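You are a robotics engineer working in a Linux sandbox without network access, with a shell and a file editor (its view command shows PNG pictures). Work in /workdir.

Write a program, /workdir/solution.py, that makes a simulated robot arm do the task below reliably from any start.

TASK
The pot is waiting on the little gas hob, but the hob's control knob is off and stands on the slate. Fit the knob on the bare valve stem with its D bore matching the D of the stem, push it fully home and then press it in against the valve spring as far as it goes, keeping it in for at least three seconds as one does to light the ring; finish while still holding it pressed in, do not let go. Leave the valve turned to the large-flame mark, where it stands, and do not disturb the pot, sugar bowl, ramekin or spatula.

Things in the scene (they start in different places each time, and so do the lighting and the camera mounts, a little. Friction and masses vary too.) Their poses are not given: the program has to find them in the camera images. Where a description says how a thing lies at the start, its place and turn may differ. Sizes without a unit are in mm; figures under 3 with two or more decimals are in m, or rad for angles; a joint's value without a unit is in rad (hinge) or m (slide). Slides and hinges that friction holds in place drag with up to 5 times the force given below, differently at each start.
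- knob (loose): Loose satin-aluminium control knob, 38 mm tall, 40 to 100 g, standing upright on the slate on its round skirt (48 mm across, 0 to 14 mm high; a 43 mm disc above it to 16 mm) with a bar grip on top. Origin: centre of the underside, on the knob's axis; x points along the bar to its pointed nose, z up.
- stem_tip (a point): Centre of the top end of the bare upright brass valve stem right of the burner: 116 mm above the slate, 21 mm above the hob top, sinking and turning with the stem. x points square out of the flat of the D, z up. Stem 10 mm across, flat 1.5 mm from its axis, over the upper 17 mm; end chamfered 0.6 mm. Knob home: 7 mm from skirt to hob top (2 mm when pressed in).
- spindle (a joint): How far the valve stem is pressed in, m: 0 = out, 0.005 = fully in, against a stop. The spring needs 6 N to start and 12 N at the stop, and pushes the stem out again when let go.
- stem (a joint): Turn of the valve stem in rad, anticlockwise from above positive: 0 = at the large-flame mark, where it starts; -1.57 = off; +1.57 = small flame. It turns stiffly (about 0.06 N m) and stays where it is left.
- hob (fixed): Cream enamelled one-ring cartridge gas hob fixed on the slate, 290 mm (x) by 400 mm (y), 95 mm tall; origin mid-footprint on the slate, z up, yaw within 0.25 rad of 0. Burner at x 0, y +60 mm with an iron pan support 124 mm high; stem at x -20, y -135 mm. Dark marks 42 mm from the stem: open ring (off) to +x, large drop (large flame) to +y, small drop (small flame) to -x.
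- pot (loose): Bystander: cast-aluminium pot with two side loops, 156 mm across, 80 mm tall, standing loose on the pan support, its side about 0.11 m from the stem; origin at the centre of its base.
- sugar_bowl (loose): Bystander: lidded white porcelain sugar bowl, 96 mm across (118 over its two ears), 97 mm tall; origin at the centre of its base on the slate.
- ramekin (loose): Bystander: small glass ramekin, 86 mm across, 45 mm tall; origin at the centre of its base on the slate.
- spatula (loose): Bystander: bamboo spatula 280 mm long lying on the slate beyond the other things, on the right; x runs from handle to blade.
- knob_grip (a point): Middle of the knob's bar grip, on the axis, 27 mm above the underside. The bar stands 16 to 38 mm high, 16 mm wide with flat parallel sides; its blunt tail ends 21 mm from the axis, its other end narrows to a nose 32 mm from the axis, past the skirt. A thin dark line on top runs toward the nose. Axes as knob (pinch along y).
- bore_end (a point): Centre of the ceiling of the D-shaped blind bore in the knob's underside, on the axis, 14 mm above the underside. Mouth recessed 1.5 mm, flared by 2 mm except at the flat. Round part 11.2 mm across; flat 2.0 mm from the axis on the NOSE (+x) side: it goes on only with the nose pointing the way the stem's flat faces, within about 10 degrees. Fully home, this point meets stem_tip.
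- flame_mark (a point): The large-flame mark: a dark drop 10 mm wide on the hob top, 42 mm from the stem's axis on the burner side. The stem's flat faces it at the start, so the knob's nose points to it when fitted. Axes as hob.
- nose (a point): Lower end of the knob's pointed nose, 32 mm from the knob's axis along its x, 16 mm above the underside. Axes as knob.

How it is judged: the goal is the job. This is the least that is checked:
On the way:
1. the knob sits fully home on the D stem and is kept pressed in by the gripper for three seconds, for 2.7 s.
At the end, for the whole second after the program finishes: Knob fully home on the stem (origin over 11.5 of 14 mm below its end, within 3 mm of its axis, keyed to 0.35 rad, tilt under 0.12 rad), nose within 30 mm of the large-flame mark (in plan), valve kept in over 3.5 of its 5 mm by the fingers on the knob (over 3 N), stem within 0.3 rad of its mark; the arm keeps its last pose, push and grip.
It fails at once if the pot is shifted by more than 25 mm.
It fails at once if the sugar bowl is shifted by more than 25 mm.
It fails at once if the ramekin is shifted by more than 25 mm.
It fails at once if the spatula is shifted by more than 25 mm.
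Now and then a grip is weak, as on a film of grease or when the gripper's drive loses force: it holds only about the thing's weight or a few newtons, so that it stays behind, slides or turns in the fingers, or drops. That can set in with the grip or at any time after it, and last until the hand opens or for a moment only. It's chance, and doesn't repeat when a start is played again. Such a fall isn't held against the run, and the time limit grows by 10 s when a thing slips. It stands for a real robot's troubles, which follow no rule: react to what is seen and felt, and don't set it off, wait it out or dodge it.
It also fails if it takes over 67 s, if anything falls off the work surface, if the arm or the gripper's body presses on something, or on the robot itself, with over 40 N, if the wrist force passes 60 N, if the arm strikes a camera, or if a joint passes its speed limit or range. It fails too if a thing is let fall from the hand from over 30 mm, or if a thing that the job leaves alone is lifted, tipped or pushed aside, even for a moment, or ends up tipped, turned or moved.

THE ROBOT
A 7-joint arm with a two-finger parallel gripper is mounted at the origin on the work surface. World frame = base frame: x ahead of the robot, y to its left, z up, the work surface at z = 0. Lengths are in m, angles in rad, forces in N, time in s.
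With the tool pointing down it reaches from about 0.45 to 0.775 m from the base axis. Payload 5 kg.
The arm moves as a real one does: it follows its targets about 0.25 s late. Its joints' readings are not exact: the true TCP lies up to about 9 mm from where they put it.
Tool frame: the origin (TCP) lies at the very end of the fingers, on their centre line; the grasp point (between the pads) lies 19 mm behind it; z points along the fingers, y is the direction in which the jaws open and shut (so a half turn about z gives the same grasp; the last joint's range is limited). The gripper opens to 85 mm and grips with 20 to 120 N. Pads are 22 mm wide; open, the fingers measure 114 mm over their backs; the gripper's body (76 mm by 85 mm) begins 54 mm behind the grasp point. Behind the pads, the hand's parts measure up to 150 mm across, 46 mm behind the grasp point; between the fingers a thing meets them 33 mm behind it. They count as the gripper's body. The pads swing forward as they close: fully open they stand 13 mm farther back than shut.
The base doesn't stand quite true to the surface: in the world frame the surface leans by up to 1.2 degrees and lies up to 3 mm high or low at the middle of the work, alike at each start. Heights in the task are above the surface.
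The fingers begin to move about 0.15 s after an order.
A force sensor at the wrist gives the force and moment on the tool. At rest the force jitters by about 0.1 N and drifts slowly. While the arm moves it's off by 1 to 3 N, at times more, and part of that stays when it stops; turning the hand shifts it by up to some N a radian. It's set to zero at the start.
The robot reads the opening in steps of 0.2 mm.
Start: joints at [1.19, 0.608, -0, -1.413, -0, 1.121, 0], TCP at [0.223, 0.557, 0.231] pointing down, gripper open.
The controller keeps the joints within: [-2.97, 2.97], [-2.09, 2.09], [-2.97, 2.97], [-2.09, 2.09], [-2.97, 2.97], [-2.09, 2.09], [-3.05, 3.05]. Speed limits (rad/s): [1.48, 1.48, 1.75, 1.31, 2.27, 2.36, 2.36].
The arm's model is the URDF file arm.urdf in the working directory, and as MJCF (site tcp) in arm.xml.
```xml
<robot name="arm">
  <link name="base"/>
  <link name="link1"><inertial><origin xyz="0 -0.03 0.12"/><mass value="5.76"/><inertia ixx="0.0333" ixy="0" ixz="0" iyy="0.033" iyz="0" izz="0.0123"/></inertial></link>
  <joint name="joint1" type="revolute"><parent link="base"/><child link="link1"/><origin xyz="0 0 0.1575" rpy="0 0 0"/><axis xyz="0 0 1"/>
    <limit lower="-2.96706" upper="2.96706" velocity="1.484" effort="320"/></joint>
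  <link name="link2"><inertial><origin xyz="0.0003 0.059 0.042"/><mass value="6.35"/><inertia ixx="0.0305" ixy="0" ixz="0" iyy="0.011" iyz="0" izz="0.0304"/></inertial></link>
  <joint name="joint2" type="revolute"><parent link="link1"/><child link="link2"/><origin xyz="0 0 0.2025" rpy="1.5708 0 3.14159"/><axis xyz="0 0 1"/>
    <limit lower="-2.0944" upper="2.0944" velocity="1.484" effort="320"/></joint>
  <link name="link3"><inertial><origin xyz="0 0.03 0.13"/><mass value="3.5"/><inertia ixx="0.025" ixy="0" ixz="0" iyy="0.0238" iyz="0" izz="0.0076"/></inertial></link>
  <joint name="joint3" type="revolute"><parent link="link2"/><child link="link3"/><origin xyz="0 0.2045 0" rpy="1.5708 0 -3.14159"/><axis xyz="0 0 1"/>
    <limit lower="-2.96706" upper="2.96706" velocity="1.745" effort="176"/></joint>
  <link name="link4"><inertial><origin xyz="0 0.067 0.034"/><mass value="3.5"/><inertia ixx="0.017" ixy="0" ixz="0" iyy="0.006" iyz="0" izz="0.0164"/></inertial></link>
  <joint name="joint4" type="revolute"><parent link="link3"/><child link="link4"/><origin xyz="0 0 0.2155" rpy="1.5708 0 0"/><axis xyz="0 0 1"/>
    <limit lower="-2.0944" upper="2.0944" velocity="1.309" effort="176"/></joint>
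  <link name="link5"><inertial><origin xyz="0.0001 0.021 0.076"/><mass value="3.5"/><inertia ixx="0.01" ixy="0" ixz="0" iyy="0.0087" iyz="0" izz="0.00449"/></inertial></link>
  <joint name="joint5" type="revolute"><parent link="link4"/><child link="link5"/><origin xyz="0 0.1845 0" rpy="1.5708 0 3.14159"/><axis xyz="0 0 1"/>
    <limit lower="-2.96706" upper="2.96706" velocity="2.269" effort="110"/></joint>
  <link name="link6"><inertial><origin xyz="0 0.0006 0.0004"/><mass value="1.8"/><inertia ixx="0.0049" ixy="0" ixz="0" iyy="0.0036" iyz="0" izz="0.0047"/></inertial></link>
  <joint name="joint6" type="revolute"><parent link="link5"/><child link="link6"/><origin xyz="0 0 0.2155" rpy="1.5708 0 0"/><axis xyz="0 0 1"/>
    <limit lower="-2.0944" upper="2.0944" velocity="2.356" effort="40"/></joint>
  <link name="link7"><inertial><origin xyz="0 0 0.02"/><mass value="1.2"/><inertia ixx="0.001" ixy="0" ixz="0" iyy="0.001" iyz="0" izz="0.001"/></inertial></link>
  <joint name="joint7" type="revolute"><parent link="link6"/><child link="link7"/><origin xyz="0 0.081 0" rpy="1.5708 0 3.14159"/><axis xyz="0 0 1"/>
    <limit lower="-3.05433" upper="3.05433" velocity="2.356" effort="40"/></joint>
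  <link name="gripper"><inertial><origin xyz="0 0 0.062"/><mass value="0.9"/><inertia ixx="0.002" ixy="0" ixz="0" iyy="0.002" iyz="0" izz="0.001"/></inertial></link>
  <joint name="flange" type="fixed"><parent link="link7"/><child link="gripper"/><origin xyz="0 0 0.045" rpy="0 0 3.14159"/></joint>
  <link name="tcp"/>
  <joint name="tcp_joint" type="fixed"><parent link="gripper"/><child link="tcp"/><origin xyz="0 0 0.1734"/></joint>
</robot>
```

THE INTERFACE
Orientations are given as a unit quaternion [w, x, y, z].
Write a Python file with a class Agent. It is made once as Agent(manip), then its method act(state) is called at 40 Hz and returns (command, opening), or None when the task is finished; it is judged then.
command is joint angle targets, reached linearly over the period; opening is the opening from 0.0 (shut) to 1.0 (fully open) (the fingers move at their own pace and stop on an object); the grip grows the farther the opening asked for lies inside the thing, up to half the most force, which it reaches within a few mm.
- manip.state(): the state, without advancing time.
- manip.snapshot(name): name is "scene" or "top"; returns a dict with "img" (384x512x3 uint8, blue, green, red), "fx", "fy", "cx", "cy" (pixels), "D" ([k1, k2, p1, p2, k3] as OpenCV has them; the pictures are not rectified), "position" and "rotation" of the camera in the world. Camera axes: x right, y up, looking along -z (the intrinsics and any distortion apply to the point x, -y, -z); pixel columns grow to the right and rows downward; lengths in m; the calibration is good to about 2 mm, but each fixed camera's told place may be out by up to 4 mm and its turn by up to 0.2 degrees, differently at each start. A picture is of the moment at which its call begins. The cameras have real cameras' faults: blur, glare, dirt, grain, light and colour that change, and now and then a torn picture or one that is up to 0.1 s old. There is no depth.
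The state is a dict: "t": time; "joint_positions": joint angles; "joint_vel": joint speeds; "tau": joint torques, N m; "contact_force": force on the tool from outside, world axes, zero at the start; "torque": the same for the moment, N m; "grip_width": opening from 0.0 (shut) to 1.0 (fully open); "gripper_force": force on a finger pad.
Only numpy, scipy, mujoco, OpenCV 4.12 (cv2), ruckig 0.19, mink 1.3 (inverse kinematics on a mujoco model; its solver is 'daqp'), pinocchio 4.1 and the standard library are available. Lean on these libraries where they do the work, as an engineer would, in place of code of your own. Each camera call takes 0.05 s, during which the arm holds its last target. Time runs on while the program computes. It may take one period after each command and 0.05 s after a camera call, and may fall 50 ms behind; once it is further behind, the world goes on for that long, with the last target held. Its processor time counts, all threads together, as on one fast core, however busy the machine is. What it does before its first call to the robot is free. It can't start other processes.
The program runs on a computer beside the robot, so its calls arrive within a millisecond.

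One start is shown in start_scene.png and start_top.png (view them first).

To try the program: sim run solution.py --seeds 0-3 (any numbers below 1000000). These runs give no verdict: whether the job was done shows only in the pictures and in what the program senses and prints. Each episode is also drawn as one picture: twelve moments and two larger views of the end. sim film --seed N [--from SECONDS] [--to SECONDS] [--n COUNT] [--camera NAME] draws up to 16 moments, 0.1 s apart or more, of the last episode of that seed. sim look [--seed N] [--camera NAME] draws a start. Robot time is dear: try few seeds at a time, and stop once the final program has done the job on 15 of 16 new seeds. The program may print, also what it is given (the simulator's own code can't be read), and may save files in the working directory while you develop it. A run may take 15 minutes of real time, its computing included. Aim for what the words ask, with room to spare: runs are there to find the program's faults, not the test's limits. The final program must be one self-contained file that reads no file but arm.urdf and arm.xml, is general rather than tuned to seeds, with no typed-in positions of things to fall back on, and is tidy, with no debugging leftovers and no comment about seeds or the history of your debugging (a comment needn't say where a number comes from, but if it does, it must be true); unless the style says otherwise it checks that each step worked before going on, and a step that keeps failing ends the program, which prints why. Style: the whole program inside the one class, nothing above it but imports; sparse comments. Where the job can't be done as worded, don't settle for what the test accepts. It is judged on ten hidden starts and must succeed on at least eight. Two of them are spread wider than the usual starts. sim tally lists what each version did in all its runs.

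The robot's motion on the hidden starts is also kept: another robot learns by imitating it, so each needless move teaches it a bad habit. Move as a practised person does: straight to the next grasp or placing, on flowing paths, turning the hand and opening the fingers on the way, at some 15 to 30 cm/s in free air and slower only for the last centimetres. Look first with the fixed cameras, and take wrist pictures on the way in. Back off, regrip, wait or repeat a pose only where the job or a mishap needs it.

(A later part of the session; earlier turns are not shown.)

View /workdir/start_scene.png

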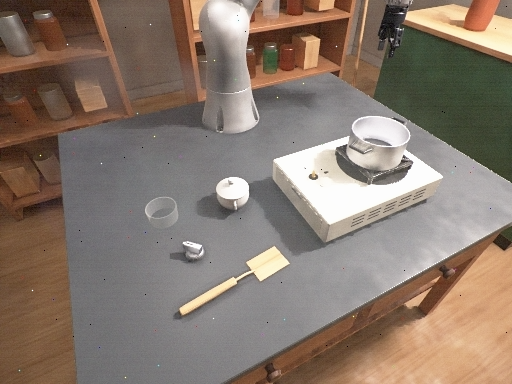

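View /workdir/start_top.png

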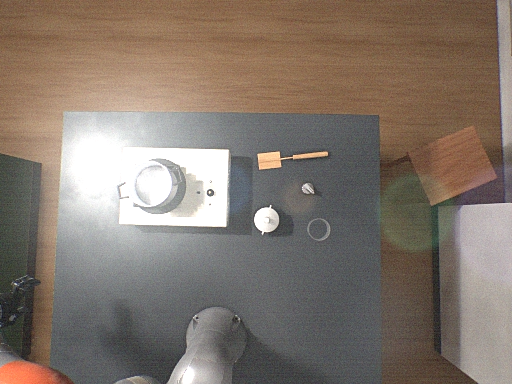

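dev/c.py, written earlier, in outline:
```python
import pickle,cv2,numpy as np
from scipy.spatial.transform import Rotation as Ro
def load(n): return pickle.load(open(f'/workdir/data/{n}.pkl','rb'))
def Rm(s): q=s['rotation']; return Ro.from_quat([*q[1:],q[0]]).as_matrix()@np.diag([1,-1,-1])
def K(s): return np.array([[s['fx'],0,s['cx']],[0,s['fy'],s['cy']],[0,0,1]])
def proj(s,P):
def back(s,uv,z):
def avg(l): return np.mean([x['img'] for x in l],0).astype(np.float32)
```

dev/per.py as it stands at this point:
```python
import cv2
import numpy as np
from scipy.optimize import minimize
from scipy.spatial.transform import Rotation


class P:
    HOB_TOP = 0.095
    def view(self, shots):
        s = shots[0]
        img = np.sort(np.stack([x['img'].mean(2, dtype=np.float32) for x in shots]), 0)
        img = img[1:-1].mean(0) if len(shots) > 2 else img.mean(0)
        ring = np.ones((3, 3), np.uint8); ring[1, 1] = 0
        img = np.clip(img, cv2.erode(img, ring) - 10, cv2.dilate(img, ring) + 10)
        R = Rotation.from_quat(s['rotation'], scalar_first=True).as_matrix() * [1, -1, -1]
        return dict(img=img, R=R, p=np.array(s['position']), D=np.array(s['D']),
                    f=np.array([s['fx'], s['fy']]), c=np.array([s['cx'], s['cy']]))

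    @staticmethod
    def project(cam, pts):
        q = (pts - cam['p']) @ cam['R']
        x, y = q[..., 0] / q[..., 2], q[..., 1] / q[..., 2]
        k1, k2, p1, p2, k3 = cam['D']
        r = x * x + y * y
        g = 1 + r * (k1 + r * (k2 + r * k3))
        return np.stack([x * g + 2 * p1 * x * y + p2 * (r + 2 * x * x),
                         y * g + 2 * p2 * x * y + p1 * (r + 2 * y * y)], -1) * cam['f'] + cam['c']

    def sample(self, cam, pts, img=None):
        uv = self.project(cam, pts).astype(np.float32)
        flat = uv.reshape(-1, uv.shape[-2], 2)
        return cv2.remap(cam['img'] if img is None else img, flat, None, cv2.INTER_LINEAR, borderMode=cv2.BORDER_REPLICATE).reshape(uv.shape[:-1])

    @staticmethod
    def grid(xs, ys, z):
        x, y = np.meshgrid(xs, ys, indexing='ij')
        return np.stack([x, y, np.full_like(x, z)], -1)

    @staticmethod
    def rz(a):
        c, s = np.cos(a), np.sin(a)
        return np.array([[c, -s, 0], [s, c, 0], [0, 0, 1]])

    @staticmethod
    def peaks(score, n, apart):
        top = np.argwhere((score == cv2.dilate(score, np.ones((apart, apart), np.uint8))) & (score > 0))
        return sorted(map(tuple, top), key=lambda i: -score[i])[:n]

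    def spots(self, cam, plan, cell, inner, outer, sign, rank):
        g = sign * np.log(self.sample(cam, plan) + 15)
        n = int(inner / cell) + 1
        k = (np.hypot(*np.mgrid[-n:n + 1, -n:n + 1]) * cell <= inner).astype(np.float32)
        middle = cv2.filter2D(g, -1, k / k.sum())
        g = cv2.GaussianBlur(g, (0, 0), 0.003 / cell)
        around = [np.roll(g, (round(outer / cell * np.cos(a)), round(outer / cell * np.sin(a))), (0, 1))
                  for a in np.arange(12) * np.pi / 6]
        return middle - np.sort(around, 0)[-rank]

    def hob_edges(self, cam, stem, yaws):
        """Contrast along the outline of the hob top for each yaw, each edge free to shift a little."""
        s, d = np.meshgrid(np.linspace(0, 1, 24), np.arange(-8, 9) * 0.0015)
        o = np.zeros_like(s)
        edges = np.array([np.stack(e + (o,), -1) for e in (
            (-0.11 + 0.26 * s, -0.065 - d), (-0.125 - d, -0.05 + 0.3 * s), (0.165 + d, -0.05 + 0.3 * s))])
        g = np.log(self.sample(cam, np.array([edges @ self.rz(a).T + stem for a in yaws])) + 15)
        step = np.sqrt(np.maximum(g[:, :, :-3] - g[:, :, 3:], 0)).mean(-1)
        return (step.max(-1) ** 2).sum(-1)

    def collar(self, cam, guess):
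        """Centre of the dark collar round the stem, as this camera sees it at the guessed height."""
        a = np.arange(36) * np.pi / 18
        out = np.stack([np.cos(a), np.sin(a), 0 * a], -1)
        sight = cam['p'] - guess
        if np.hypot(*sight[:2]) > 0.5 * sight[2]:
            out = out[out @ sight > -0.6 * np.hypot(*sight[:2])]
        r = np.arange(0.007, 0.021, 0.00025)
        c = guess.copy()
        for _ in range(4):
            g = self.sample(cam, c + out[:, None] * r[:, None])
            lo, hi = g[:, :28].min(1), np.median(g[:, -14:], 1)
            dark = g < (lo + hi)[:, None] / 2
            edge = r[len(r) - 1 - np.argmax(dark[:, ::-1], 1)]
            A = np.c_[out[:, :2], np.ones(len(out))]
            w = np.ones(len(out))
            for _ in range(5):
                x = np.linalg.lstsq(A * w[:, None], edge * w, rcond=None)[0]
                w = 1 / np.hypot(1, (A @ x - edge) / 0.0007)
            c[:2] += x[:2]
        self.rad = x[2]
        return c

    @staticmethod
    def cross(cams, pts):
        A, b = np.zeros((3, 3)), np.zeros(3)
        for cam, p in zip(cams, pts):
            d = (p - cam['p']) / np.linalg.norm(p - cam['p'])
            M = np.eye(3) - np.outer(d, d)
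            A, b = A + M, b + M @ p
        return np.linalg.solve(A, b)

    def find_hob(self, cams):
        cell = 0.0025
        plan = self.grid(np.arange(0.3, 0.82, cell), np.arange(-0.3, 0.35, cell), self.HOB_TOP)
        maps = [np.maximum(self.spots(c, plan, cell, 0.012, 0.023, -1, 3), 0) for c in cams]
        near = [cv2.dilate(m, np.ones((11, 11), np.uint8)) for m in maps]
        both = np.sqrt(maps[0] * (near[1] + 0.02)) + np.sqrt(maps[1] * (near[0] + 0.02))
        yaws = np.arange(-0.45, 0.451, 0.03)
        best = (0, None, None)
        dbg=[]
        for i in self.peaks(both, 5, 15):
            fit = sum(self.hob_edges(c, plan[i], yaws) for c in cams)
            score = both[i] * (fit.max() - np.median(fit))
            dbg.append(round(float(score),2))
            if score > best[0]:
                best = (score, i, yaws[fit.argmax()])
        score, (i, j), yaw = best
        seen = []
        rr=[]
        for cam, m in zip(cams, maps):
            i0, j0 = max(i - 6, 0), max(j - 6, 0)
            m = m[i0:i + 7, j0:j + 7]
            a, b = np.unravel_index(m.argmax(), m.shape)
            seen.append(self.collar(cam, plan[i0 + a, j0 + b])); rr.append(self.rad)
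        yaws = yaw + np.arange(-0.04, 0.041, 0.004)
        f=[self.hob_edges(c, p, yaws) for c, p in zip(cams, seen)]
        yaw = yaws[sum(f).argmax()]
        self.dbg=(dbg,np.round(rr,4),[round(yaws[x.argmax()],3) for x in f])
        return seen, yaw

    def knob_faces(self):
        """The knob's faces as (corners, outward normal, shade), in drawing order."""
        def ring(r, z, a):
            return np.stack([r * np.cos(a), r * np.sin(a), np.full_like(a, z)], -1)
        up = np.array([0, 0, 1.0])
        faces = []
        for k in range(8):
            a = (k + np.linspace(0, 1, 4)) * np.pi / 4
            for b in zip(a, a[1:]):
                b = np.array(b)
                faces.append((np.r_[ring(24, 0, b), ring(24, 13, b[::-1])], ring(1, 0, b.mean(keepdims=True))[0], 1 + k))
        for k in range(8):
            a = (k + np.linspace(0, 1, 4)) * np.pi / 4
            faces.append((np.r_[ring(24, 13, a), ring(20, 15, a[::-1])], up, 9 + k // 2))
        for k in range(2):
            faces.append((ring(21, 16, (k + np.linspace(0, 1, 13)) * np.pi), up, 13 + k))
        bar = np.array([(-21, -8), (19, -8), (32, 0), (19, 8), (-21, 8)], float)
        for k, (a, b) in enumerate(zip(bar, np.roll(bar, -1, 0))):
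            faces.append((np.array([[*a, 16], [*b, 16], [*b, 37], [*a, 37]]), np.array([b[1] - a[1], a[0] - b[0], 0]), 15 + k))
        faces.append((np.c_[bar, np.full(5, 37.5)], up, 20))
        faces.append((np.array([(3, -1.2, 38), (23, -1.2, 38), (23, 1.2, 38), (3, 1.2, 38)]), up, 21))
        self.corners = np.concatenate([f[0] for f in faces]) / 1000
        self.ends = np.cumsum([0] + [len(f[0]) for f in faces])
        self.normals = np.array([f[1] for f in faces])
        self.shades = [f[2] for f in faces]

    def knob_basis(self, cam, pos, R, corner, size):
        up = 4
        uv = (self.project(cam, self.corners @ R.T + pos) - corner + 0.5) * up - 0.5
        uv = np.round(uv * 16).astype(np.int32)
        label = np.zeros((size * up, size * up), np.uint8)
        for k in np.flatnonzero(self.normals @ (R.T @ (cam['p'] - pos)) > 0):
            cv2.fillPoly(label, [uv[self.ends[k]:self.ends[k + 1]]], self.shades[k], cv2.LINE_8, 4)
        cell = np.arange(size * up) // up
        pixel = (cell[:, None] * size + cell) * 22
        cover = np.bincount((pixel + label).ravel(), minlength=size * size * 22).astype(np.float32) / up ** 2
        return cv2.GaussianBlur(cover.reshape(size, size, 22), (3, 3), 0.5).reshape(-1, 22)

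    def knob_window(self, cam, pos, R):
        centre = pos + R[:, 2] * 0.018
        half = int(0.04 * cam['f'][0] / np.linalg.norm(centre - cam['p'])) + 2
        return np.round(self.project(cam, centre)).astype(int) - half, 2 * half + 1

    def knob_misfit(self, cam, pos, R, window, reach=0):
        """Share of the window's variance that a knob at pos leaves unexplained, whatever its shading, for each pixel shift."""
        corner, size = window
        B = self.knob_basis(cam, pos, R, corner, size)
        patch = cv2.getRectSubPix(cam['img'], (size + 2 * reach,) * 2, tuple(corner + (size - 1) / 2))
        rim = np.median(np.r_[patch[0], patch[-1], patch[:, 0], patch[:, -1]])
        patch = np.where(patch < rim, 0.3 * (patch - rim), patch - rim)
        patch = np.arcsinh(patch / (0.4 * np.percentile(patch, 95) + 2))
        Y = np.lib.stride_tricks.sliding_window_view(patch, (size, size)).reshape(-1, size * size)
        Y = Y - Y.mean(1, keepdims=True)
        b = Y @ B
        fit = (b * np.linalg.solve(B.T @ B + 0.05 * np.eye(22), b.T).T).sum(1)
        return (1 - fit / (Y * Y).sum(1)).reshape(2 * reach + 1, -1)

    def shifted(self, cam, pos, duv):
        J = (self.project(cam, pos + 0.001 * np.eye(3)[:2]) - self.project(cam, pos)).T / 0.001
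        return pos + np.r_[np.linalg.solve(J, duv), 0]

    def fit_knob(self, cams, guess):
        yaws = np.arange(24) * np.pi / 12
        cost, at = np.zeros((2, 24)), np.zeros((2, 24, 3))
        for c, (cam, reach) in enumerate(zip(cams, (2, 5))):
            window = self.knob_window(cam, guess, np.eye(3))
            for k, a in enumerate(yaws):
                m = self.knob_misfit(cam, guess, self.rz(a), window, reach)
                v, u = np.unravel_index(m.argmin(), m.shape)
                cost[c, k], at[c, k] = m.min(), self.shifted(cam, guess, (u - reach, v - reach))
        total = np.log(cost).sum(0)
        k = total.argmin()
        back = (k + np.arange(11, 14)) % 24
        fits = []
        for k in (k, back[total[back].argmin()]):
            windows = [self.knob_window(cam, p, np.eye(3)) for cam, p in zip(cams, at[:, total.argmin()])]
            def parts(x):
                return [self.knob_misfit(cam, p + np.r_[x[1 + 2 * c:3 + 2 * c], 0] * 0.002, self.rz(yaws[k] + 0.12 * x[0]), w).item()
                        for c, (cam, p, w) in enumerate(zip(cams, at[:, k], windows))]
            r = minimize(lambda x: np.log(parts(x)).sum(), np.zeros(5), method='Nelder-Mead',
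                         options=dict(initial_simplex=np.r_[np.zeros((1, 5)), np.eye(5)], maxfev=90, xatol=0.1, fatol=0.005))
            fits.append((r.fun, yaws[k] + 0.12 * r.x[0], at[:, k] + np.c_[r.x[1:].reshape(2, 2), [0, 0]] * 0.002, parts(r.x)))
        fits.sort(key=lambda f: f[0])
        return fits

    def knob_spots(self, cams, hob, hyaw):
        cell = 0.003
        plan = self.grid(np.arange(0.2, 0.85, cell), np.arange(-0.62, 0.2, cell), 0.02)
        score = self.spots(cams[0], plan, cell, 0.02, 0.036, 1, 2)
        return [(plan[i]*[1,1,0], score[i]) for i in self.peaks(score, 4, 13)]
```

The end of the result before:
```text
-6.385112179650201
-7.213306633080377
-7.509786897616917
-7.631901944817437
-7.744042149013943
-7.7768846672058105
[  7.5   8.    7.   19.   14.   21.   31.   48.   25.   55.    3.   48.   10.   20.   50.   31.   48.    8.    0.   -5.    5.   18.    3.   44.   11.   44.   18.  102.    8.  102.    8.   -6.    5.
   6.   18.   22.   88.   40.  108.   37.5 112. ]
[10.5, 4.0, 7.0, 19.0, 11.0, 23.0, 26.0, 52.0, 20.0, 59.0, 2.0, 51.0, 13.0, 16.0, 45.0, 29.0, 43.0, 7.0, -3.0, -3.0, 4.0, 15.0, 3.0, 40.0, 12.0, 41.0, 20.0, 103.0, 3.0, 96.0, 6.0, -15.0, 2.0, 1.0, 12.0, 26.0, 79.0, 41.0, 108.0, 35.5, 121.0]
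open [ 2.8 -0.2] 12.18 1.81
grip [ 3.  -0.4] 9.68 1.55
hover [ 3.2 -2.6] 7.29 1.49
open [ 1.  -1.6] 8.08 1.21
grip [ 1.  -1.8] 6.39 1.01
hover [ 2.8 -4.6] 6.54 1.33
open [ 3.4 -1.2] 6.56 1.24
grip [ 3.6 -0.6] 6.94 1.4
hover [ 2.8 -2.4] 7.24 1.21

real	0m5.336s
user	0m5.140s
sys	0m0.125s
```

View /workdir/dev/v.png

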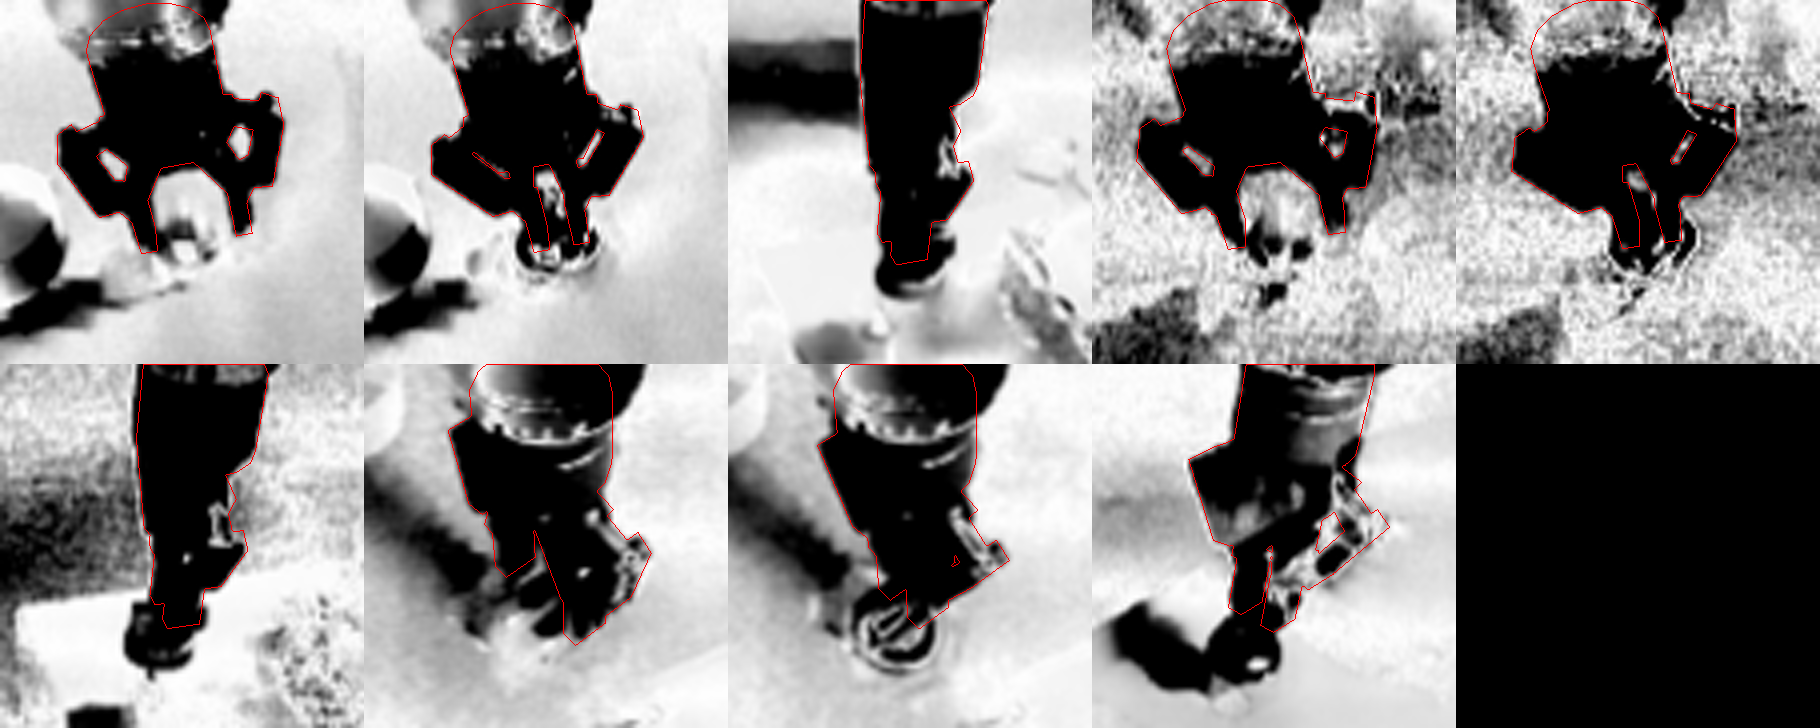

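```bash
cd /workdir; cat > solution.py <<'E'
import cv2
import mink
import mujoco
import numpy as np
import ruckig
from scipy.interpolate import BSpline
from scipy.optimize import minimize
from scipy.spatial.transform import Rotation


class Agent:
    """Fits the hob's knob on its valve stem and holds it pressed in. Works in the slate's frame."""

    DT = 0.025
    SLATE_NORMAL = (0.014, -0.008, 1.0)
    SLATE_POINT = (0.5, -0.3, 0.0)
    HOB_TOP, COLLAR, STEM_TIP, RECESS, PRESSED = 0.095, 0.096, 0.116, 0.0015, 0.097
    GRIP_HEIGHT, HOVER = 0.021, 0.138
    OPEN, ON_BAR = 0.45, 0.175
    SHADES = 24
    UP = np.array([0.0, 0.0, 1.0])

    class Failed(Exception):
        pass

    class Lost(Exception):
        pass

    def __init__(self, manip):
        self.manip = manip
        model = mujoco.MjModel.from_xml_path('arm.xml')
        self.ik, self.fk = mink.Configuration(model), mink.Configuration(model)
        self.tool = mink.FrameTask('tcp', 'site', position_cost=1.0, orientation_cost=0.5)
        self.elbow = mink.PostureTask(model, cost=[0, 0, 0.05, 0, 0, 0, 0])
        self.elbow.set_target(np.zeros(7))
        self.limits = [mink.ConfigurationLimit(model)]
        normal = np.array(self.SLATE_NORMAL) / np.linalg.norm(self.SLATE_NORMAL)
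        self.slate = Rotation.align_vectors(normal, self.UP)[0].as_matrix()
        self.origin = self.SLATE_POINT - self.slate @ self.SLATE_POINT
        self.build_knob()
        self.job = self.run()

    def act(self, state):
        self.sense(state)
        try:
            return next(self.job, None)
        except self.Failed as why:
            print('Stopped:', why)
            return None

    # ---- the job

    def run(self):
        self.ik.update(self.joints)
        self.pos, self.yaw, self.opening = self.tcp.copy(), self.tcp_yaw, 1.0
        self.error = np.zeros(3)
        cams = self.look('top', 4), self.look('scene', 4)
        self.empty = cams
        self.find_hob(cams)
        knob = self.find_knob(cams)
        yield from self.pick(*knob)
        yield from self.carry()
        for _ in range(3):
            yield from self.aim()
            if (yield from self.insert()) and (yield from self.press()):
                print('The knob is home and held pressed in.')
                return
            yield from self.glide([np.r_[self.pos[:2], self.held + self.HOVER]], 0.08)
        raise self.Failed('the knob will not go on the stem')

    def wrist_turns(self, knob, knob_yaw):
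        """Hand yaws for the grasp and for the fitting that keep the last joint in range and turn it least."""
        now = self.azimuth(self.pos) - self.yaw
        options = []
        for half in np.arange(-4, 5) * np.pi:
            for whole in np.arange(-2, 3) * 2 * np.pi:
                grasp, fit = knob_yaw + half, self.nose_yaw + half + whole
                a, b = self.azimuth(knob) - grasp, self.azimuth(self.stem) - fit
                if max(abs(a), abs(b)) < 2.9:
                    options.append((0.3 * abs(a - now) + abs(b - a), grasp, fit))
        return min(options)[1:]

    def pick(self, knob, seen, knob_yaw):
        grasp_yaw, self.fit_yaw = self.wrist_turns(knob, knob_yaw)
        above = knob + self.error * [1, 1, 0]
        self.opening = self.OPEN
        path = [self.swing(above, u, z) for u, z in ((0.2, 0.275), (0.5, 0.29), (0.75, 0.26), (1, 0.2), (1, 0.12), (1, 0.08))]
        yield from self.glide(path, 0.28, grasp_yaw, (0, 0.8), end_speed=0.05)
        offsets = []
        for _ in range(3):
            offsets.append(self.hand_offset(self.look('scene', 1), self.OPEN))
        offset = np.median(offsets, 0)
        # The scene camera fixes two directions; along its line of sight the first estimate stands.
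        ray = seen - self.empty[1]['p']
        weighted = ray / np.array([0.005, 0.005, 0.003]) ** 2
        target = seen - offset
        target += ray * (weighted @ (knob - target)) / (weighted @ ray)
        self.error = target - seen
        grip = target + self.GRIP_HEIGHT * self.UP
        yield from self.glide([grip + 0.04 * self.UP, grip + 0.02 * self.UP, grip], 0.09, start_speed=0.04)
        yield from self.settle(0.005)
        self.opening = 0.0
        yield from self.wait(0.45)
        self.held = self.pos[2] - knob[2]

    def carry(self):
        hover = np.r_[(self.stem + self.error)[:2], self.held + self.HOVER]
        start, z = self.pos[:2], hover[2]
        path = [np.r_[start, z - 0.08], np.r_[start, z + 0.015], np.r_[(start + hover[:2]) / 2, z + 0.02], hover + 0.008 * self.UP, hover]
        yield from self.glide(path, 0.22, self.fit_yaw, (0.15, 0.95))

    def aim(self):
        yield from self.settle(0.001)
        cam = self.look('scene', 4)
        knob = self.held_knob(cam, self.tcp[2] - self.held)
        self.tare = self.force.copy()
        # The mouth is not flared at the flat, so aim a little toward the flared side.
        target = self.stem + self.rz(self.nose_yaw)[:, 0] * 0.0008
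        self.centre = (self.tcp + target - knob)[:2]
        z = self.held + self.STEM_TIP
        yield from self.glide([np.r_[self.centre, z + 0.012], np.r_[self.centre, z + 0.003]], 0.04, end_speed=0.012)

    def comply(self, force, down):
        side = np.linalg.norm(force[:2])
        if side > 1.0:
            self.pos[:2] += force[:2] / side * min(0.0005 * (side - 1.0), 0.004) * self.DT
        self.pos[2] -= down * self.DT

    def insert(self):
        blocked, angle = 0.0, 0.0
        while True:
            force, height = self.force - self.tare, self.tcp[2] - self.held
            if height < self.PRESSED + 0.008:
                return True
            if force[2] < 4.0:
                if blocked:
                    self.pos[:2] = self.tcp[:2]
                blocked = 0.0
                self.comply(force, 0.011)
            else:
                blocked += self.DT
                self.comply(force, np.clip(0.001 * (7.5 - force[2]), -0.01, 0))
                if blocked > 0.7 and np.linalg.norm(force[:2]) < 7:
                    radius = 0.0004 * angle
                    if radius > 0.008:
                        return False
                    angle += 0.007 * self.DT / max(radius, 0.001)
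                    step = self.centre + radius * self.rz(angle)[:2, 0] - self.pos[:2]
                    self.pos[:2] += step * min(1, 0.009 * self.DT / (np.linalg.norm(step) + 1e-9))
                if blocked > 15:
                    return False
            yield self.command()

    def press(self):
        since = self.time
        while self.time - since < 3.3:
            force = self.force - self.tare
            if force[2] < 14:
                since = self.time
            down = min(0.0004 * (18 - force[2]), 0.007) if force[2] < 17 else min(0.0002 * (24 - force[2]), 0)
            self.comply(force, down)
            yield self.command()
        return True

    # ---- motion

    def sense(self, state):
        self.time, self.joints = state['t'], np.array(state['joint_positions'])
        self.width, self.pad_force = state['grip_width'], state['gripper_force']
        self.force = np.array(state['contact_force']) @ self.slate
        self.fk.update(self.joints)
        pose = self.fk.get_transform_frame_to_world('tcp', 'site')
        self.tcp = (pose.translation() - self.origin) @ self.slate
        x = pose.rotation().as_matrix()[:, 0] @ self.slate
        self.tcp_yaw = self.azimuth(x)

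    def command(self):
        turn = mink.SO3.from_matrix(self.slate @ self.rz(self.yaw) * [1, -1, -1])
        self.tool.set_target(mink.SE3.from_rotation_and_translation(turn, self.slate @ self.pos + self.origin))
        for _ in range(2):
            step = mink.solve_ik(self.ik, [self.tool, self.elbow], 1.0, 'daqp', 1e-6, limits=self.limits)
            self.ik.integrate_inplace(step, 1.0)
        return self.ik.q.copy(), self.opening

    def wait(self, seconds):
        for _ in range(round(seconds / self.DT)):
            yield self.command()

    def settle(self, tolerance):
        end = self.time + 1.0
        while np.linalg.norm(self.tcp - self.pos) > tolerance and self.time < end:
            yield self.command()

    def swing(self, goal, share, z):
        """A point part of the way round the base from the present target to goal."""
        angle = (1 - share) * self.azimuth(self.pos) + share * self.azimuth(goal)
        radius = (1 - share) * np.hypot(*self.pos[:2]) + share * np.hypot(*goal[:2])
        return self.rz(angle) @ [radius, 0, z]

    def glide(self, points, speed, yaw=None, turning=(0, 1), start_speed=0.0, end_speed=0.0):
        """Follow the spline with these control points, turning the hand over the given share of it."""
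        points = np.array([self.pos, *points])
        k = min(2, len(points) - 1)
        curve = BSpline(np.r_[[0] * k, np.linspace(0, 1, len(points) - k + 1), [1] * k], points, k)(np.linspace(0, 1, 400))
        arc = np.r_[0, np.cumsum(np.linalg.norm(np.diff(curve, axis=0), axis=1))] + 1e-9
        yaw0, turn = self.yaw, 0.0 if yaw is None else yaw - self.yaw
        speed = min(speed, 1.05 * arc[-1] * (turning[1] - turning[0]) / max(abs(turn), 1e-6))
        move, timing = ruckig.InputParameter(1), ruckig.Trajectory(1)
        move.target_position = [arc[-1]]
        move.current_velocity, move.target_velocity = [min(start_speed, speed)], [min(end_speed, speed)]
        move.max_velocity, move.max_acceleration, move.max_jerk = [speed], [0.5], [3.0]
        ruckig.Ruckig(1).calculate(move, timing)
        for t in np.arange(self.DT, timing.duration + self.DT, self.DT):
            s = timing.at_time(min(t, timing.duration))[0][0]
            self.pos = np.array([np.interp(s, arc, c) for c in curve.T])
            u = np.interp(s / arc[-1], turning, (0, 1))
            self.yaw = yaw0 + turn * u * u * (3 - 2 * u)
            yield self.command()

    @staticmethod
    def azimuth(p):
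        return np.arctan2(p[1], p[0])

    @staticmethod
    def rz(a):
        c, s = np.cos(a), np.sin(a)
        return np.array([[c, -s, 0], [s, c, 0], [0, 0, 1]])

    # ---- cameras

    def look(self, name, count):
        """A grey picture averaged over count frames, with the camera's and the hand's poses."""
        self.sense(self.manip.state())
        tcp, yaw = self.tcp, self.tcp_yaw
        shots = [self.manip.snapshot(name) for _ in range(count)]
        self.sense(self.manip.state())
        return dict(self.develop(shots), tcp=tcp if count == 1 else (tcp + 2 * self.tcp) / 3, yaw=yaw)

    def develop(self, shots):
        frames = [cv2.transform(s['img'].astype(np.float32), np.full((1, 3), 1 / 3)) for s in shots]
        img = sum(frames) / len(frames)
        if len(frames) > 2:
            img = (sum(frames) - np.max(frames, 0) - np.min(frames, 0)) / (len(frames) - 2)
        ring = np.uint8([[1, 1, 1], [1, 0, 1], [1, 1, 1]])
        img = np.clip(img, cv2.erode(img, ring) - 10, cv2.dilate(img, ring) + 10)
        s = shots[0]
        turn = Rotation.from_quat(s['rotation'], scalar_first=True).as_matrix() * [1, -1, -1]
        return dict(img=img, R=self.slate.T @ turn, p=(s['position'] - self.origin) @ self.slate, D=s['D'],
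                    f=np.array([s['fx'], s['fy']]), c=np.array([s['cx'], s['cy']]))

    @staticmethod
    def project(cam, points):
        q = (points - cam['p']) @ cam['R']
        x, y = q[..., 0] / q[..., 2], q[..., 1] / q[..., 2]
        k1, k2, p1, p2, k3 = cam['D']
        r = x * x + y * y
        g = 1 + r * (k1 + r * (k2 + r * k3))
        return np.stack([x * g + 2 * p1 * x * y + p2 * (r + 2 * x * x),
                         y * g + 2 * p2 * x * y + p1 * (r + 2 * y * y)], -1) * cam['f'] + cam['c']

    def shifted(self, cam, point, pixels):
        """The point at the same height that is seen this many pixels away."""
        slope = (self.project(cam, point + 0.001 * np.eye(3)[:2]) - self.project(cam, point)).T / 0.001
        return point + np.r_[np.linalg.solve(slope, pixels), 0]

    def sample(self, cam, points):
        uv = self.project(cam, points).astype(np.float32)
        return cv2.remap(cam['img'], uv.reshape(-1, uv.shape[-2], 2), None, cv2.INTER_LINEAR,
                         borderMode=cv2.BORDER_REPLICATE).reshape(uv.shape[:-1])

    @staticmethod
    def patch(img, corner, size):
        return cv2.getRectSubPix(img, (size, size), tuple(corner + (size - 1) / 2))

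    @staticmethod
    def plan(xs, ys, cell, z):
        x, y = np.meshgrid(np.arange(*xs, cell), np.arange(*ys, cell), indexing='ij')
        return np.stack([x, y, np.full_like(x, z)], -1)

    @staticmethod
    def peaks(score, count, apart):
        tops = np.argwhere((score == cv2.dilate(score, np.ones((apart, apart), np.uint8))) & (score > 0))
        return sorted(map(tuple, tops), key=lambda i: -score[i])[:count]

    @staticmethod
    def spots(img, cell, inner, outer, rank):
        """How far a disc of radius inner stands above nearly all of the ring of radius outer round it."""
        n = int(inner / cell) + 1
        disc = (np.hypot(*np.mgrid[-n:n + 1, -n:n + 1]) * cell <= inner).astype(np.float32)
        smooth = cv2.GaussianBlur(img, (0, 0), 0.003 / cell)
        around = [np.roll(smooth, (round(outer / cell * np.cos(a)), round(outer / cell * np.sin(a))), (0, 1))
                  for a in np.arange(12) * np.pi / 6]
        return cv2.filter2D(img, -1, disc / disc.sum()) - np.sort(around, 0)[-rank]

    # ---- finding the hob

    def find_hob(self, cams):
        cell = 0.0025
        plan = self.plan((0.3, 0.82), (-0.3, 0.35), cell, self.COLLAR)
        dark = [np.maximum(self.spots(-np.log(self.sample(c, plan) + 15), cell, 0.012, 0.023, 3), 0) for c in cams]
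        near = [cv2.dilate(m, np.ones((11, 11), np.uint8)) + 0.02 for m in dark]
        both = np.sqrt(dark[0] * near[1]) + np.sqrt(dark[1] * near[0])
        yaws = np.arange(-0.45, 0.451, 0.03)
        found = []
        for i in self.peaks(both, 5, 15):
            fit = sum(self.hob_edges(c, plan[i], yaws) for c in cams)
            found.append((both[i] * (fit.max() - np.median(fit)), i, yaws[fit.argmax()]))
        if not found or max(found)[0] < 0.3:
            raise self.Failed('the valve stem is not to be seen')
        _, (i, j), yaw = max(found)
        box = np.s_[max(i - 6, 0):i + 7, max(j - 6, 0):j + 7]
        seen = [self.collar(c, plan[box].reshape(-1, 3)[m[box].argmax()]) for c, m in zip(cams, dark)]
        yaws = yaw + np.arange(-0.04, 0.041, 0.004)
        self.nose_yaw = yaws[sum(self.hob_edges(c, p, yaws) for c, p in zip(cams, seen)).argmax()] + np.pi / 2
        self.stem = seen[1]
        self.disparity = seen[1] - seen[0]

    def hob_edges(self, cam, stem, yaws):
        """Contrast along three edges of the hob top for each yaw, each edge free to shift a little."""
        s, d = np.meshgrid(np.linspace(0, 1, 24), np.arange(-8, 9) * 0.0015)
        edges = np.array([np.stack([x, y, 0 * s], -1) for x, y in (
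            (0.26 * s - 0.11, -0.065 - d), (-0.125 - d, 0.3 * s - 0.05), (0.165 + d, 0.3 * s - 0.05))])
        g = np.log(self.sample(cam, np.array([edges @ self.rz(a).T + stem for a in yaws])) + 15)
        step = np.sqrt(np.maximum(g[:, :, :-3] - g[:, :, 3:], 0)).mean(-1)
        return (step.max(-1) ** 2).sum(-1)

    def collar(self, cam, guess):
        """Centre of the dark collar round the stem, from the part of its rim that the stem does not hide."""
        out = np.array([self.rz(a)[:, 0] for a in np.arange(36) * np.pi / 18])
        sight = cam['p'] - guess
        if np.hypot(*sight[:2]) > 0.5 * sight[2]:
            out = out[out @ sight > -0.6 * np.hypot(*sight[:2])]
        radii = np.arange(0.007, 0.021, 0.00025)
        terms = np.c_[out[:, :2], np.ones(len(out))]
        centre = guess.copy()
        for _ in range(4):
            g = self.sample(cam, centre + out[:, None] * radii[:, None])
            dark = g < (g[:, :28].min(1) + np.median(g[:, -14:], 1))[:, None] / 2
            rim = radii[-1 - np.argmax(dark[:, ::-1], 1)]
            w = np.ones(len(out))
            for _ in range(5):
                x = np.linalg.lstsq(terms * w[:, None], rim * w, rcond=None)[0]
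                w = 1 / np.hypot(1, (terms @ x - rim) / 0.0007)
            centre[:2] += x[:2]
        return centre

    # ---- models of the knob and the hand

    def build_knob(self):
        """The knob's faces in drawing order, each with its outward normal and the number of its shade."""
        def ring(r, z, a):
            return np.stack([r * np.cos(a), r * np.sin(a), np.full_like(a, z)], -1)
        faces = []
        for k in range(24):
            a = np.array([k, k + 1]) * np.pi / 12
            faces.append((np.r_[ring(24, 0, a), ring(24, 13, a[::-1])], ring(1, 0, a).sum(0), 1 + k // 3))
        for k in range(8):
            a = (k + np.linspace(0, 1, 4)) * np.pi / 4
            faces.append((np.r_[ring(24, 13, a), ring(20, 15, a[::-1])], self.UP, 9 + k // 2))
        for k in range(2):
            faces.append((ring(21, 16, (k + np.linspace(0, 1, 13)) * np.pi), self.UP, 13 + k))
        bar = np.array([(-21, -8), (19, -8), (32, 0), (19, 8), (-21, 8)])
        for k, (a, b) in enumerate(zip(bar, np.roll(bar, -1, 0))):
            faces.append(([[*a, 16], [*b, 16], [*b, 37], [*a, 37]], [b[1] - a[1], a[0] - b[0], 0], 15 + k))
        faces.append((np.c_[bar, np.full(5, 37.5)], self.UP, 20))
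        faces.append(([(3, -1.2, 38), (23, -1.2, 38), (23, 1.2, 38), (3, 1.2, 38)], self.UP, 21))
        corners, normals, self.shades = zip(*faces)
        self.corners, self.normals = np.concatenate(corners) / 1000, np.array(normals)
        self.ends = np.cumsum([0] + [len(c) for c in corners])

    @staticmethod
    def hand_parts(opening, side):
        """Convex pieces of one half of the gripper, in mm across the jaws and behind the TCP."""
        a = 0.8 * opening - 0.1
        tip = np.array([5.7 + 57.5 * np.sin(a), 57.2 - 57.5 * np.cos(a)])
        knuckle = np.array([30.6 + 31.7 * np.cos(0.58 - a), 107.7 - 31.7 * np.sin(0.58 - a)])
        links = [(11, tip + [(0, 0), (10, 0), (10, 38), (0, 38)]),
                 (4, tip + [(7, 19), (11, 23), (26, 52), (20, 59), (2, 51)]),
                 (13, [*tip + [(16, 45), (29, 43)], *knuckle + [(7, -3), (-3, 4)]]),
                 (15, [*tip + [(3, 40), (12, 41)], (20, 103), (3, 96)]),
                 (6, [*knuckle + [(0, -15), (2, 1)], (30, 114), (30, 102)]),
                 (12, [(0, 79), (26, 79), (41, 108), (0, 118)])]
        parts = [[(x, side * y, z) for x in (-half, half) for y, z in outline] for half, outline in links]
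        parts.append([(35.5 * np.cos(u), side * 35.5 * np.sin(u), z) for u in np.linspace(0, np.pi, 9) for z in (121, 170)])
        return [np.array(p) / 1000 for p in parts]

    def canvas_points(self, cam, points, corner):
        """Fixed-point coordinates on a canvas of four times the picture's resolution."""
        return np.round(((self.project(cam, points) - corner + 0.5) * 4 - 0.5) * 16).astype(np.int32)

    def draw_hand(self, cam, tcp, opening, corner, size):
        """Canvas with the half of the hand that is farther from the camera as 1 and the nearer as 2."""
        canvas = np.zeros((4 * size, 4 * size), np.uint8)
        R = self.rz(cam['yaw'])
        near = 1 if R[:, 1] @ (cam['p'] - tcp) > 0 else -1
        for shade, side in ((1, -near), (2, near)):
            for part in self.hand_parts(opening, side):
                hull = cv2.convexHull(self.canvas_points(cam, part @ R.T + tcp, corner))
                cv2.fillConvexPoly(canvas, hull, shade, cv2.LINE_8, 4)
        return canvas

    def knob_cover(self, cam, pos, R, corner, size, hand=None):
        """For each pixel, the share that shows each shade; shade 0 is the background."""
        canvas = np.zeros((4 * size, 4 * size), np.uint8)
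        if hand is not None:
            canvas[hand == 1] = 22
        uv = self.canvas_points(cam, self.corners @ R.T + pos, corner)
        for k in np.flatnonzero(self.normals @ (R.T @ (cam['p'] - pos)) > 0):
            cv2.fillPoly(canvas, [uv[self.ends[k]:self.ends[k + 1]]], self.shades[k], cv2.LINE_8, 4)
        if hand is not None:
            canvas[hand == 2] = 23
        cell = np.arange(4 * size) // 4
        index = (cell[:, None] * size + cell) * self.SHADES + canvas
        cover = np.bincount(index.ravel(), minlength=size * size * self.SHADES).astype(np.float32) / 16
        return cv2.GaussianBlur(cover.reshape(size, size, -1), (3, 3), 0.5).reshape(-1, self.SHADES)

    def knob_window(self, cam, pos):
        centre = pos + 0.018 * self.UP
        half = int(0.04 * cam['f'][0] / np.linalg.norm(centre - cam['p'])) + 2
        return np.round(self.project(cam, centre)).astype(int) - half, 2 * half + 1

    @staticmethod
    def polish(cost, n, evaluations):
        return minimize(cost, np.zeros(n), method='Nelder-Mead', options=dict(
            initial_simplex=np.r_[np.zeros((1, n)), np.eye(n)], maxfev=evaluations, xatol=0.1, fatol=0.005))

    # ---- finding the knob and the hand

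    def knob_misfit(self, cam, pos, yaw, window, reach=0):
        """Share of the window's variance that a knob of any shading leaves unexplained, for each pixel shift."""
        corner, size = window
        round_mask = np.hypot(*(np.mgrid[:size, :size] - size // 2)).ravel() < size / 2 + 0.5
        cover = self.knob_cover(cam, pos, self.rz(yaw), corner, size)[round_mask]
        g = self.patch(cam['img'], corner - reach, size + 2 * reach)
        g = g - np.median(np.r_[g[0], g[-1], g[:, 0], g[:, -1]])
        g = np.maximum(g, 0.3 * g)
        g = np.arcsinh(g / (0.4 * np.percentile(g, 95) + 2))
        g = np.lib.stride_tricks.sliding_window_view(g, (size, size)).reshape(-1, size * size)[:, round_mask]
        g = g - g.mean(1, keepdims=True)
        b = g @ cover
        explained = (b * np.linalg.solve(cover.T @ cover + 0.05 * np.eye(self.SHADES), b.T).T).sum(1)
        return (1 - explained / ((g * g).sum(1) + 1e-6)).reshape(2 * reach + 1, -1)

    def fit_knob(self, cams, guess):
        """Misfit, yaw and place in each camera of an upright knob near guess."""
        yaws = np.arange(24) * np.pi / 12
        cost, at = np.zeros((2, 24)), np.zeros((2, 24, 3))
        for c, (cam, start, reach) in enumerate(zip(cams, (guess, guess + self.disparity), (2, 4))):
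            window = self.knob_window(cam, start)
            for k, yaw in enumerate(yaws):
                misfit = self.knob_misfit(cam, start, yaw, window, reach)
                v, u = np.unravel_index(misfit.argmin(), misfit.shape)
                cost[c, k], at[c, k] = misfit.min(), self.shifted(cam, start, (u - reach, v - reach))
        total = np.log(cost).sum(0)
        best = total.argmin()
        reverse = (best + np.arange(11, 14)) % 24
        windows = [self.knob_window(cam, p) for cam, p in zip(cams, at[:, best])]
        fits = []
        for k in (best, reverse[total[reverse].argmin()]):
            def pose(x):
                return yaws[k] + 0.12 * x[0], at[:, k] + 0.002 * np.c_[x[1:].reshape(2, 2), [0, 0]]

            def misfit(x):
                yaw, places = pose(x)
                return sum(np.log(self.knob_misfit(cam, p, yaw, w).item()) for cam, p, w in zip(cams, places, windows))
            result = self.polish(misfit, 5, 80)
            fits.append((result.fun, *pose(result.x)))
        return min(fits, key=lambda f: f[0])

    def find_knob(self, cams):
        """The knob's place, the place where the scene camera sees it, and its yaw."""
        cell = 0.003
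        plan = self.plan((0.2, 0.85), (-0.65, 0.2), cell, 0.02)
        bright = self.spots(np.log(self.sample(cams[0], plan) + 15), cell, 0.02, 0.036, 2)
        x, y, _ = np.moveaxis((plan - self.stem) @ self.rz(self.nose_yaw - np.pi / 2), -1, 0)
        bright[(abs(x - 0.02) < 0.17) & (y > -0.08)] = 0
        fits = []
        for i in self.peaks(bright, 4, 13):
            fits.append(self.fit_knob(cams, plan[i] * [1, 1, 0]))
            if fits[-1][0] < -3.0:
                break
        if not fits or min(f[0] for f in fits) > -2.0:
            raise self.Failed('no upright knob is to be seen')
        _, yaw, (top, scene) = min(fits, key=lambda f: f[0])
        return 0.65 * top + 0.35 * scene, scene, yaw

    def hand_offset(self, cam, opening):
        """Where the camera sees the hand, less where the joints put it (at the same height)."""
        half, reach = 45, 10
        size, tcp = 2 * half + 1, cam['tcp']
        middle = tcp + 0.05 * self.UP
        corner = np.round(self.project(cam, middle)).astype(int) - half
        before, now = (np.log(cv2.GaussianBlur(c['img'], (0, 0), 0.6) + 5) for c in (self.empty[1], cam))
        change = abs(self.patch(before - now - np.median((before - now)[::4, ::4]), corner - reach, size + 2 * reach))
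        change = np.minimum(change / (np.percentile(change, 85) + 1e-6), 1).astype(np.float32)
        shape = (self.draw_hand(cam, tcp, opening, corner, size) > 0).astype(np.float32)
        shape = cv2.resize(shape, (size, size), interpolation=cv2.INTER_AREA)
        outline = cv2.GaussianBlur(shape, (0, 0), 0.6) - cv2.GaussianBlur(shape, (0, 0), 2.0)
        outline[:max(int(self.project(cam, tcp + 0.135 * self.UP)[1] - corner[1]), 0)] = 0
        match = cv2.resize(cv2.matchTemplate(change, outline, cv2.TM_CCORR), None, fx=7, fy=7, interpolation=cv2.INTER_CUBIC)
        return self.shifted(cam, middle, (np.array(cv2.minMaxLoc(match)[3]) - 3) / 7 - reach) - middle

    def held_knob(self, cam, height):
        """Where the scene camera sees the knob in the fingers, given the height of its underside."""
        tcp = cam['tcp'] + self.hand_offset(cam, self.ON_BAR)
        guess = np.r_[tcp[:2], height]
        corner, size = self.knob_window(cam, guess)
        corner, size = corner - 3, size + 6
        hand = self.draw_hand(cam, tcp, self.ON_BAR, corner, size)
        g = self.patch(cam['img'], corner, size).ravel()
        u, v = (np.mgrid[:size, :size].reshape(2, -1) - size // 2) / size
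        behind = self.patch(self.empty[1]['img'], corner, size).ravel()
        behind = np.c_[u * 0 + 1, u, v, u * v, u * u, v * v] * behind[:, None] / behind.mean()
        R = self.rz(self.nose_yaw)

        def misfit(pixels):
            cover = self.knob_cover(cam, self.shifted(cam, guess, pixels), R, corner, size, hand)
            A = np.c_[cover, cover[:, :1] * behind]
            return np.log(np.mean((A @ np.linalg.solve(A.T @ A + 0.02 * np.eye(A.shape[1]), A.T @ g) - g) ** 2))
        coarse = min((np.array([a, b]) for a in np.arange(-4.5, 5, 1.5) for b in np.arange(-4.5, 5, 1.5)), key=misfit)
        return self.shifted(cam, guess, coarse + 0.6 * self.polish(lambda x: misfit(coarse + 0.6 * x), 2, 30).x)
E
cat > dev/tail.py <<'E'


import pickle, sys
Base = Agent
class Agent(Base):
    def __init__(self, manip):
        super().__init__(manip)
        self.log, self.looks, self.notes, self.tag = [], [], [], ''
    def act(self, state):
        r = super().act(state)
        g, names = self.job, []
        while g is not None and g.gi_frame is not None:
            names.append(g.gi_code.co_name); g = g.gi_yieldfrom
        tag = '/'.join(names[1:])
        if tag.split('/')[0] != self.tag.split('/')[0]: print('%.2f %s' % (state['t'], tag), end='; ')
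        self.tag = tag
        if hasattr(self, 'pos'):
            self.log.append((state['t'], tag, *self.pos, *self.tcp, *self.force, *state['torque'], state['grip_width']*85, state['gripper_force'], self.yaw, getattr(self, 'held', 0)))
        if r is None:
            self.look('scene', 3)
            name = 'data/r_%.0f_%.0f.pkl' % tuple(self.stem[:2]*1e4) if hasattr(self, 'stem') else 'data/r_none.pkl'
            keep = {k: getattr(self, k, None) for k in ('stem', 'nose_yaw', 'held', 'error', 'centre', 'tare', 'disparity')}
            pickle.dump((self.log, self.looks, self.notes, keep), open(name, 'wb'))
            if keep['centre'] is not None:
                print('\n', name, 'end-aim', ((self.tcp[:2]-self.centre)*1e3).round(1), 'height %.1f' % ((self.tcp[2]-self.held)*1e3), 'F', (self.force-self.tare).round(1), 'err', (self.error*1e3).round(1))
        return r
    def develop(self, shots):
        self.shots = shots
        return super().develop(shots)
    def look(self, name, count):
        c = super().look(name, count)
        self.looks.append((self.time, name, sys._getframe(1).f_code.co_name, self.shots, c['tcp'], c['yaw'], getattr(self, 'held', 0)))
        return c
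    def hand_offset(self, *a, **k):
        r = super().hand_offset(*a, **k); print('hand', (r[:2]*1e3).round(1), end=' '); return r
    def held_knob(self, cam, *a, **k):
        r = super().held_knob(cam, *a, **k); self.notes.append((self.time, r)); print('held', np.round((np.array(r[0] if isinstance(r, tuple) else r)-cam['tcp'])*1e3, 1), np.round(r[1:], 2) if isinstance(r, tuple) else '', end=' '); return r
    def fit_knob(self, *a, **k):
        r = super().fit_knob(*a, **k); print('knob %.2f yaw %.2f' % r[:2], r[2][0].round(3), end=' '); return r
E
cat > dev/go.sh <<'E'
cat solution.py dev/tail.py > dev/logged.py; sim run dev/logged.py --seeds $1 | grep -v drawn
E
cat > dev/t5.py <<'E'
import sys,time; sys.path[:0]=['dev','.']
from c import *; from solution import Agent
np.set_printoptions(precision=4,suppress=True,linewidth=200)
p=Agent(None); Z=[]
for n in range(24):
    d=load(n); t=time.process_time(); cams=[p.develop(d[c][:4]) for c in('top','scene')]; p.empty=cams
    p.find_hob(cams); F=[]; o=Agent.fit_knob; p.fit_knob=lambda *a:(F.append(o(p,*a)),F[-1])[1]
    k,s,y=p.find_knob(cams); G=back(d['top'][0],KT[n],.02)
    top=(k-.35*s)/.65
    print(n,[round(f[0],2) for f in F],round(y,2),int(np.linalg.norm((k-G)[:2])*1e3),((s-top-p.disparity)*1e3).round(1),round(time.process_time()-t,2))
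E
OMP_NUM_THREADS=1 python dev/t5.py
```

```text
0 [np.float64(-5.1)] 5.99 5 [ 1.5 -2.2  0. ] 0.2
1 [np.float64(-4.05)] 1.79 4 [ 1.3 -1.2  0. ] 0.21
2 [np.float64(-4.11)] 2.95 3 [ 2.2 -1.8  0. ] 0.2
3 [np.float64(-4.27)] 1.62 3 [2.4 3.5 0. ] 0.2
4 [np.float64(-3.97)] 3.94 7 [ 0.3 -4.4  0. ] 0.19
5 [np.float64(-3.84)] 0.88 2 [ 3.1 -1.   0. ] 0.21
6 [np.float64(-3.65)] 4.71 5 [ 2.4 -3.8  0. ] 0.2
7 [np.float64(-4.19)] 5.69 4 [ 2.2 -2.5  0. ] 0.2
8 [np.float64(-3.53)] 1.02 3 [ 3.2 -1.7  0. ] 0.2
9 [np.float64(-4.56)] 5.55 4 [2.5 0.4 0. ] 0.19
10 [np.float64(-3.21)] 4.51 4 [1.6 0.2 0. ] 0.2
11 [np.float64(-4.77)] 1.62 6 [ 4.3 -1.6  0. ] 0.19
12 [np.float64(-4.41)] 4.3 4 [-0.3  0.1  0. ] 0.19
13 [np.float64(-2.8), np.float64(-2.48), np.float64(-1.97), np.float64(-1.41)] 3.43 4 [-10.5   9.5   0. ] 0.61
14 [np.float64(-4.13)] 2.78 3 [-0.6 -1.   0. ] 0.2
15 [np.float64(-3.49)] 0.41 2 [1.3 0.3 0. ] 0.19
16 [np.float64(-3.25)] 3.32 8 [2.5 1.5 0. ] 0.19
17 [np.float64(-4.62)] 4.95 5 [ 1.4 -1.5  0. ] 0.2
18 [np.float64(-3.46)] 0.46 3 [-0.4 -1.5  0. ] 0.19
19 [np.float64(-4.79)] 1.31 4 [ 0.3 -3.6  0. ] 0.2
20 [np.float64(-3.38)] 0.04 3 [ 3.7 -3.8  0. ] 0.19
21 [np.float64(-4.67)] 0.06 4 [ 0.2 -0.   0. ] 0.19
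22 [np.float64(-5.0)] -0.05 2 [2.6 1.3 0. ] 0.19
23 [np.float64(-4.13)] 4.6 6 [ 1.7 -0.3  0. ] 0.19
```

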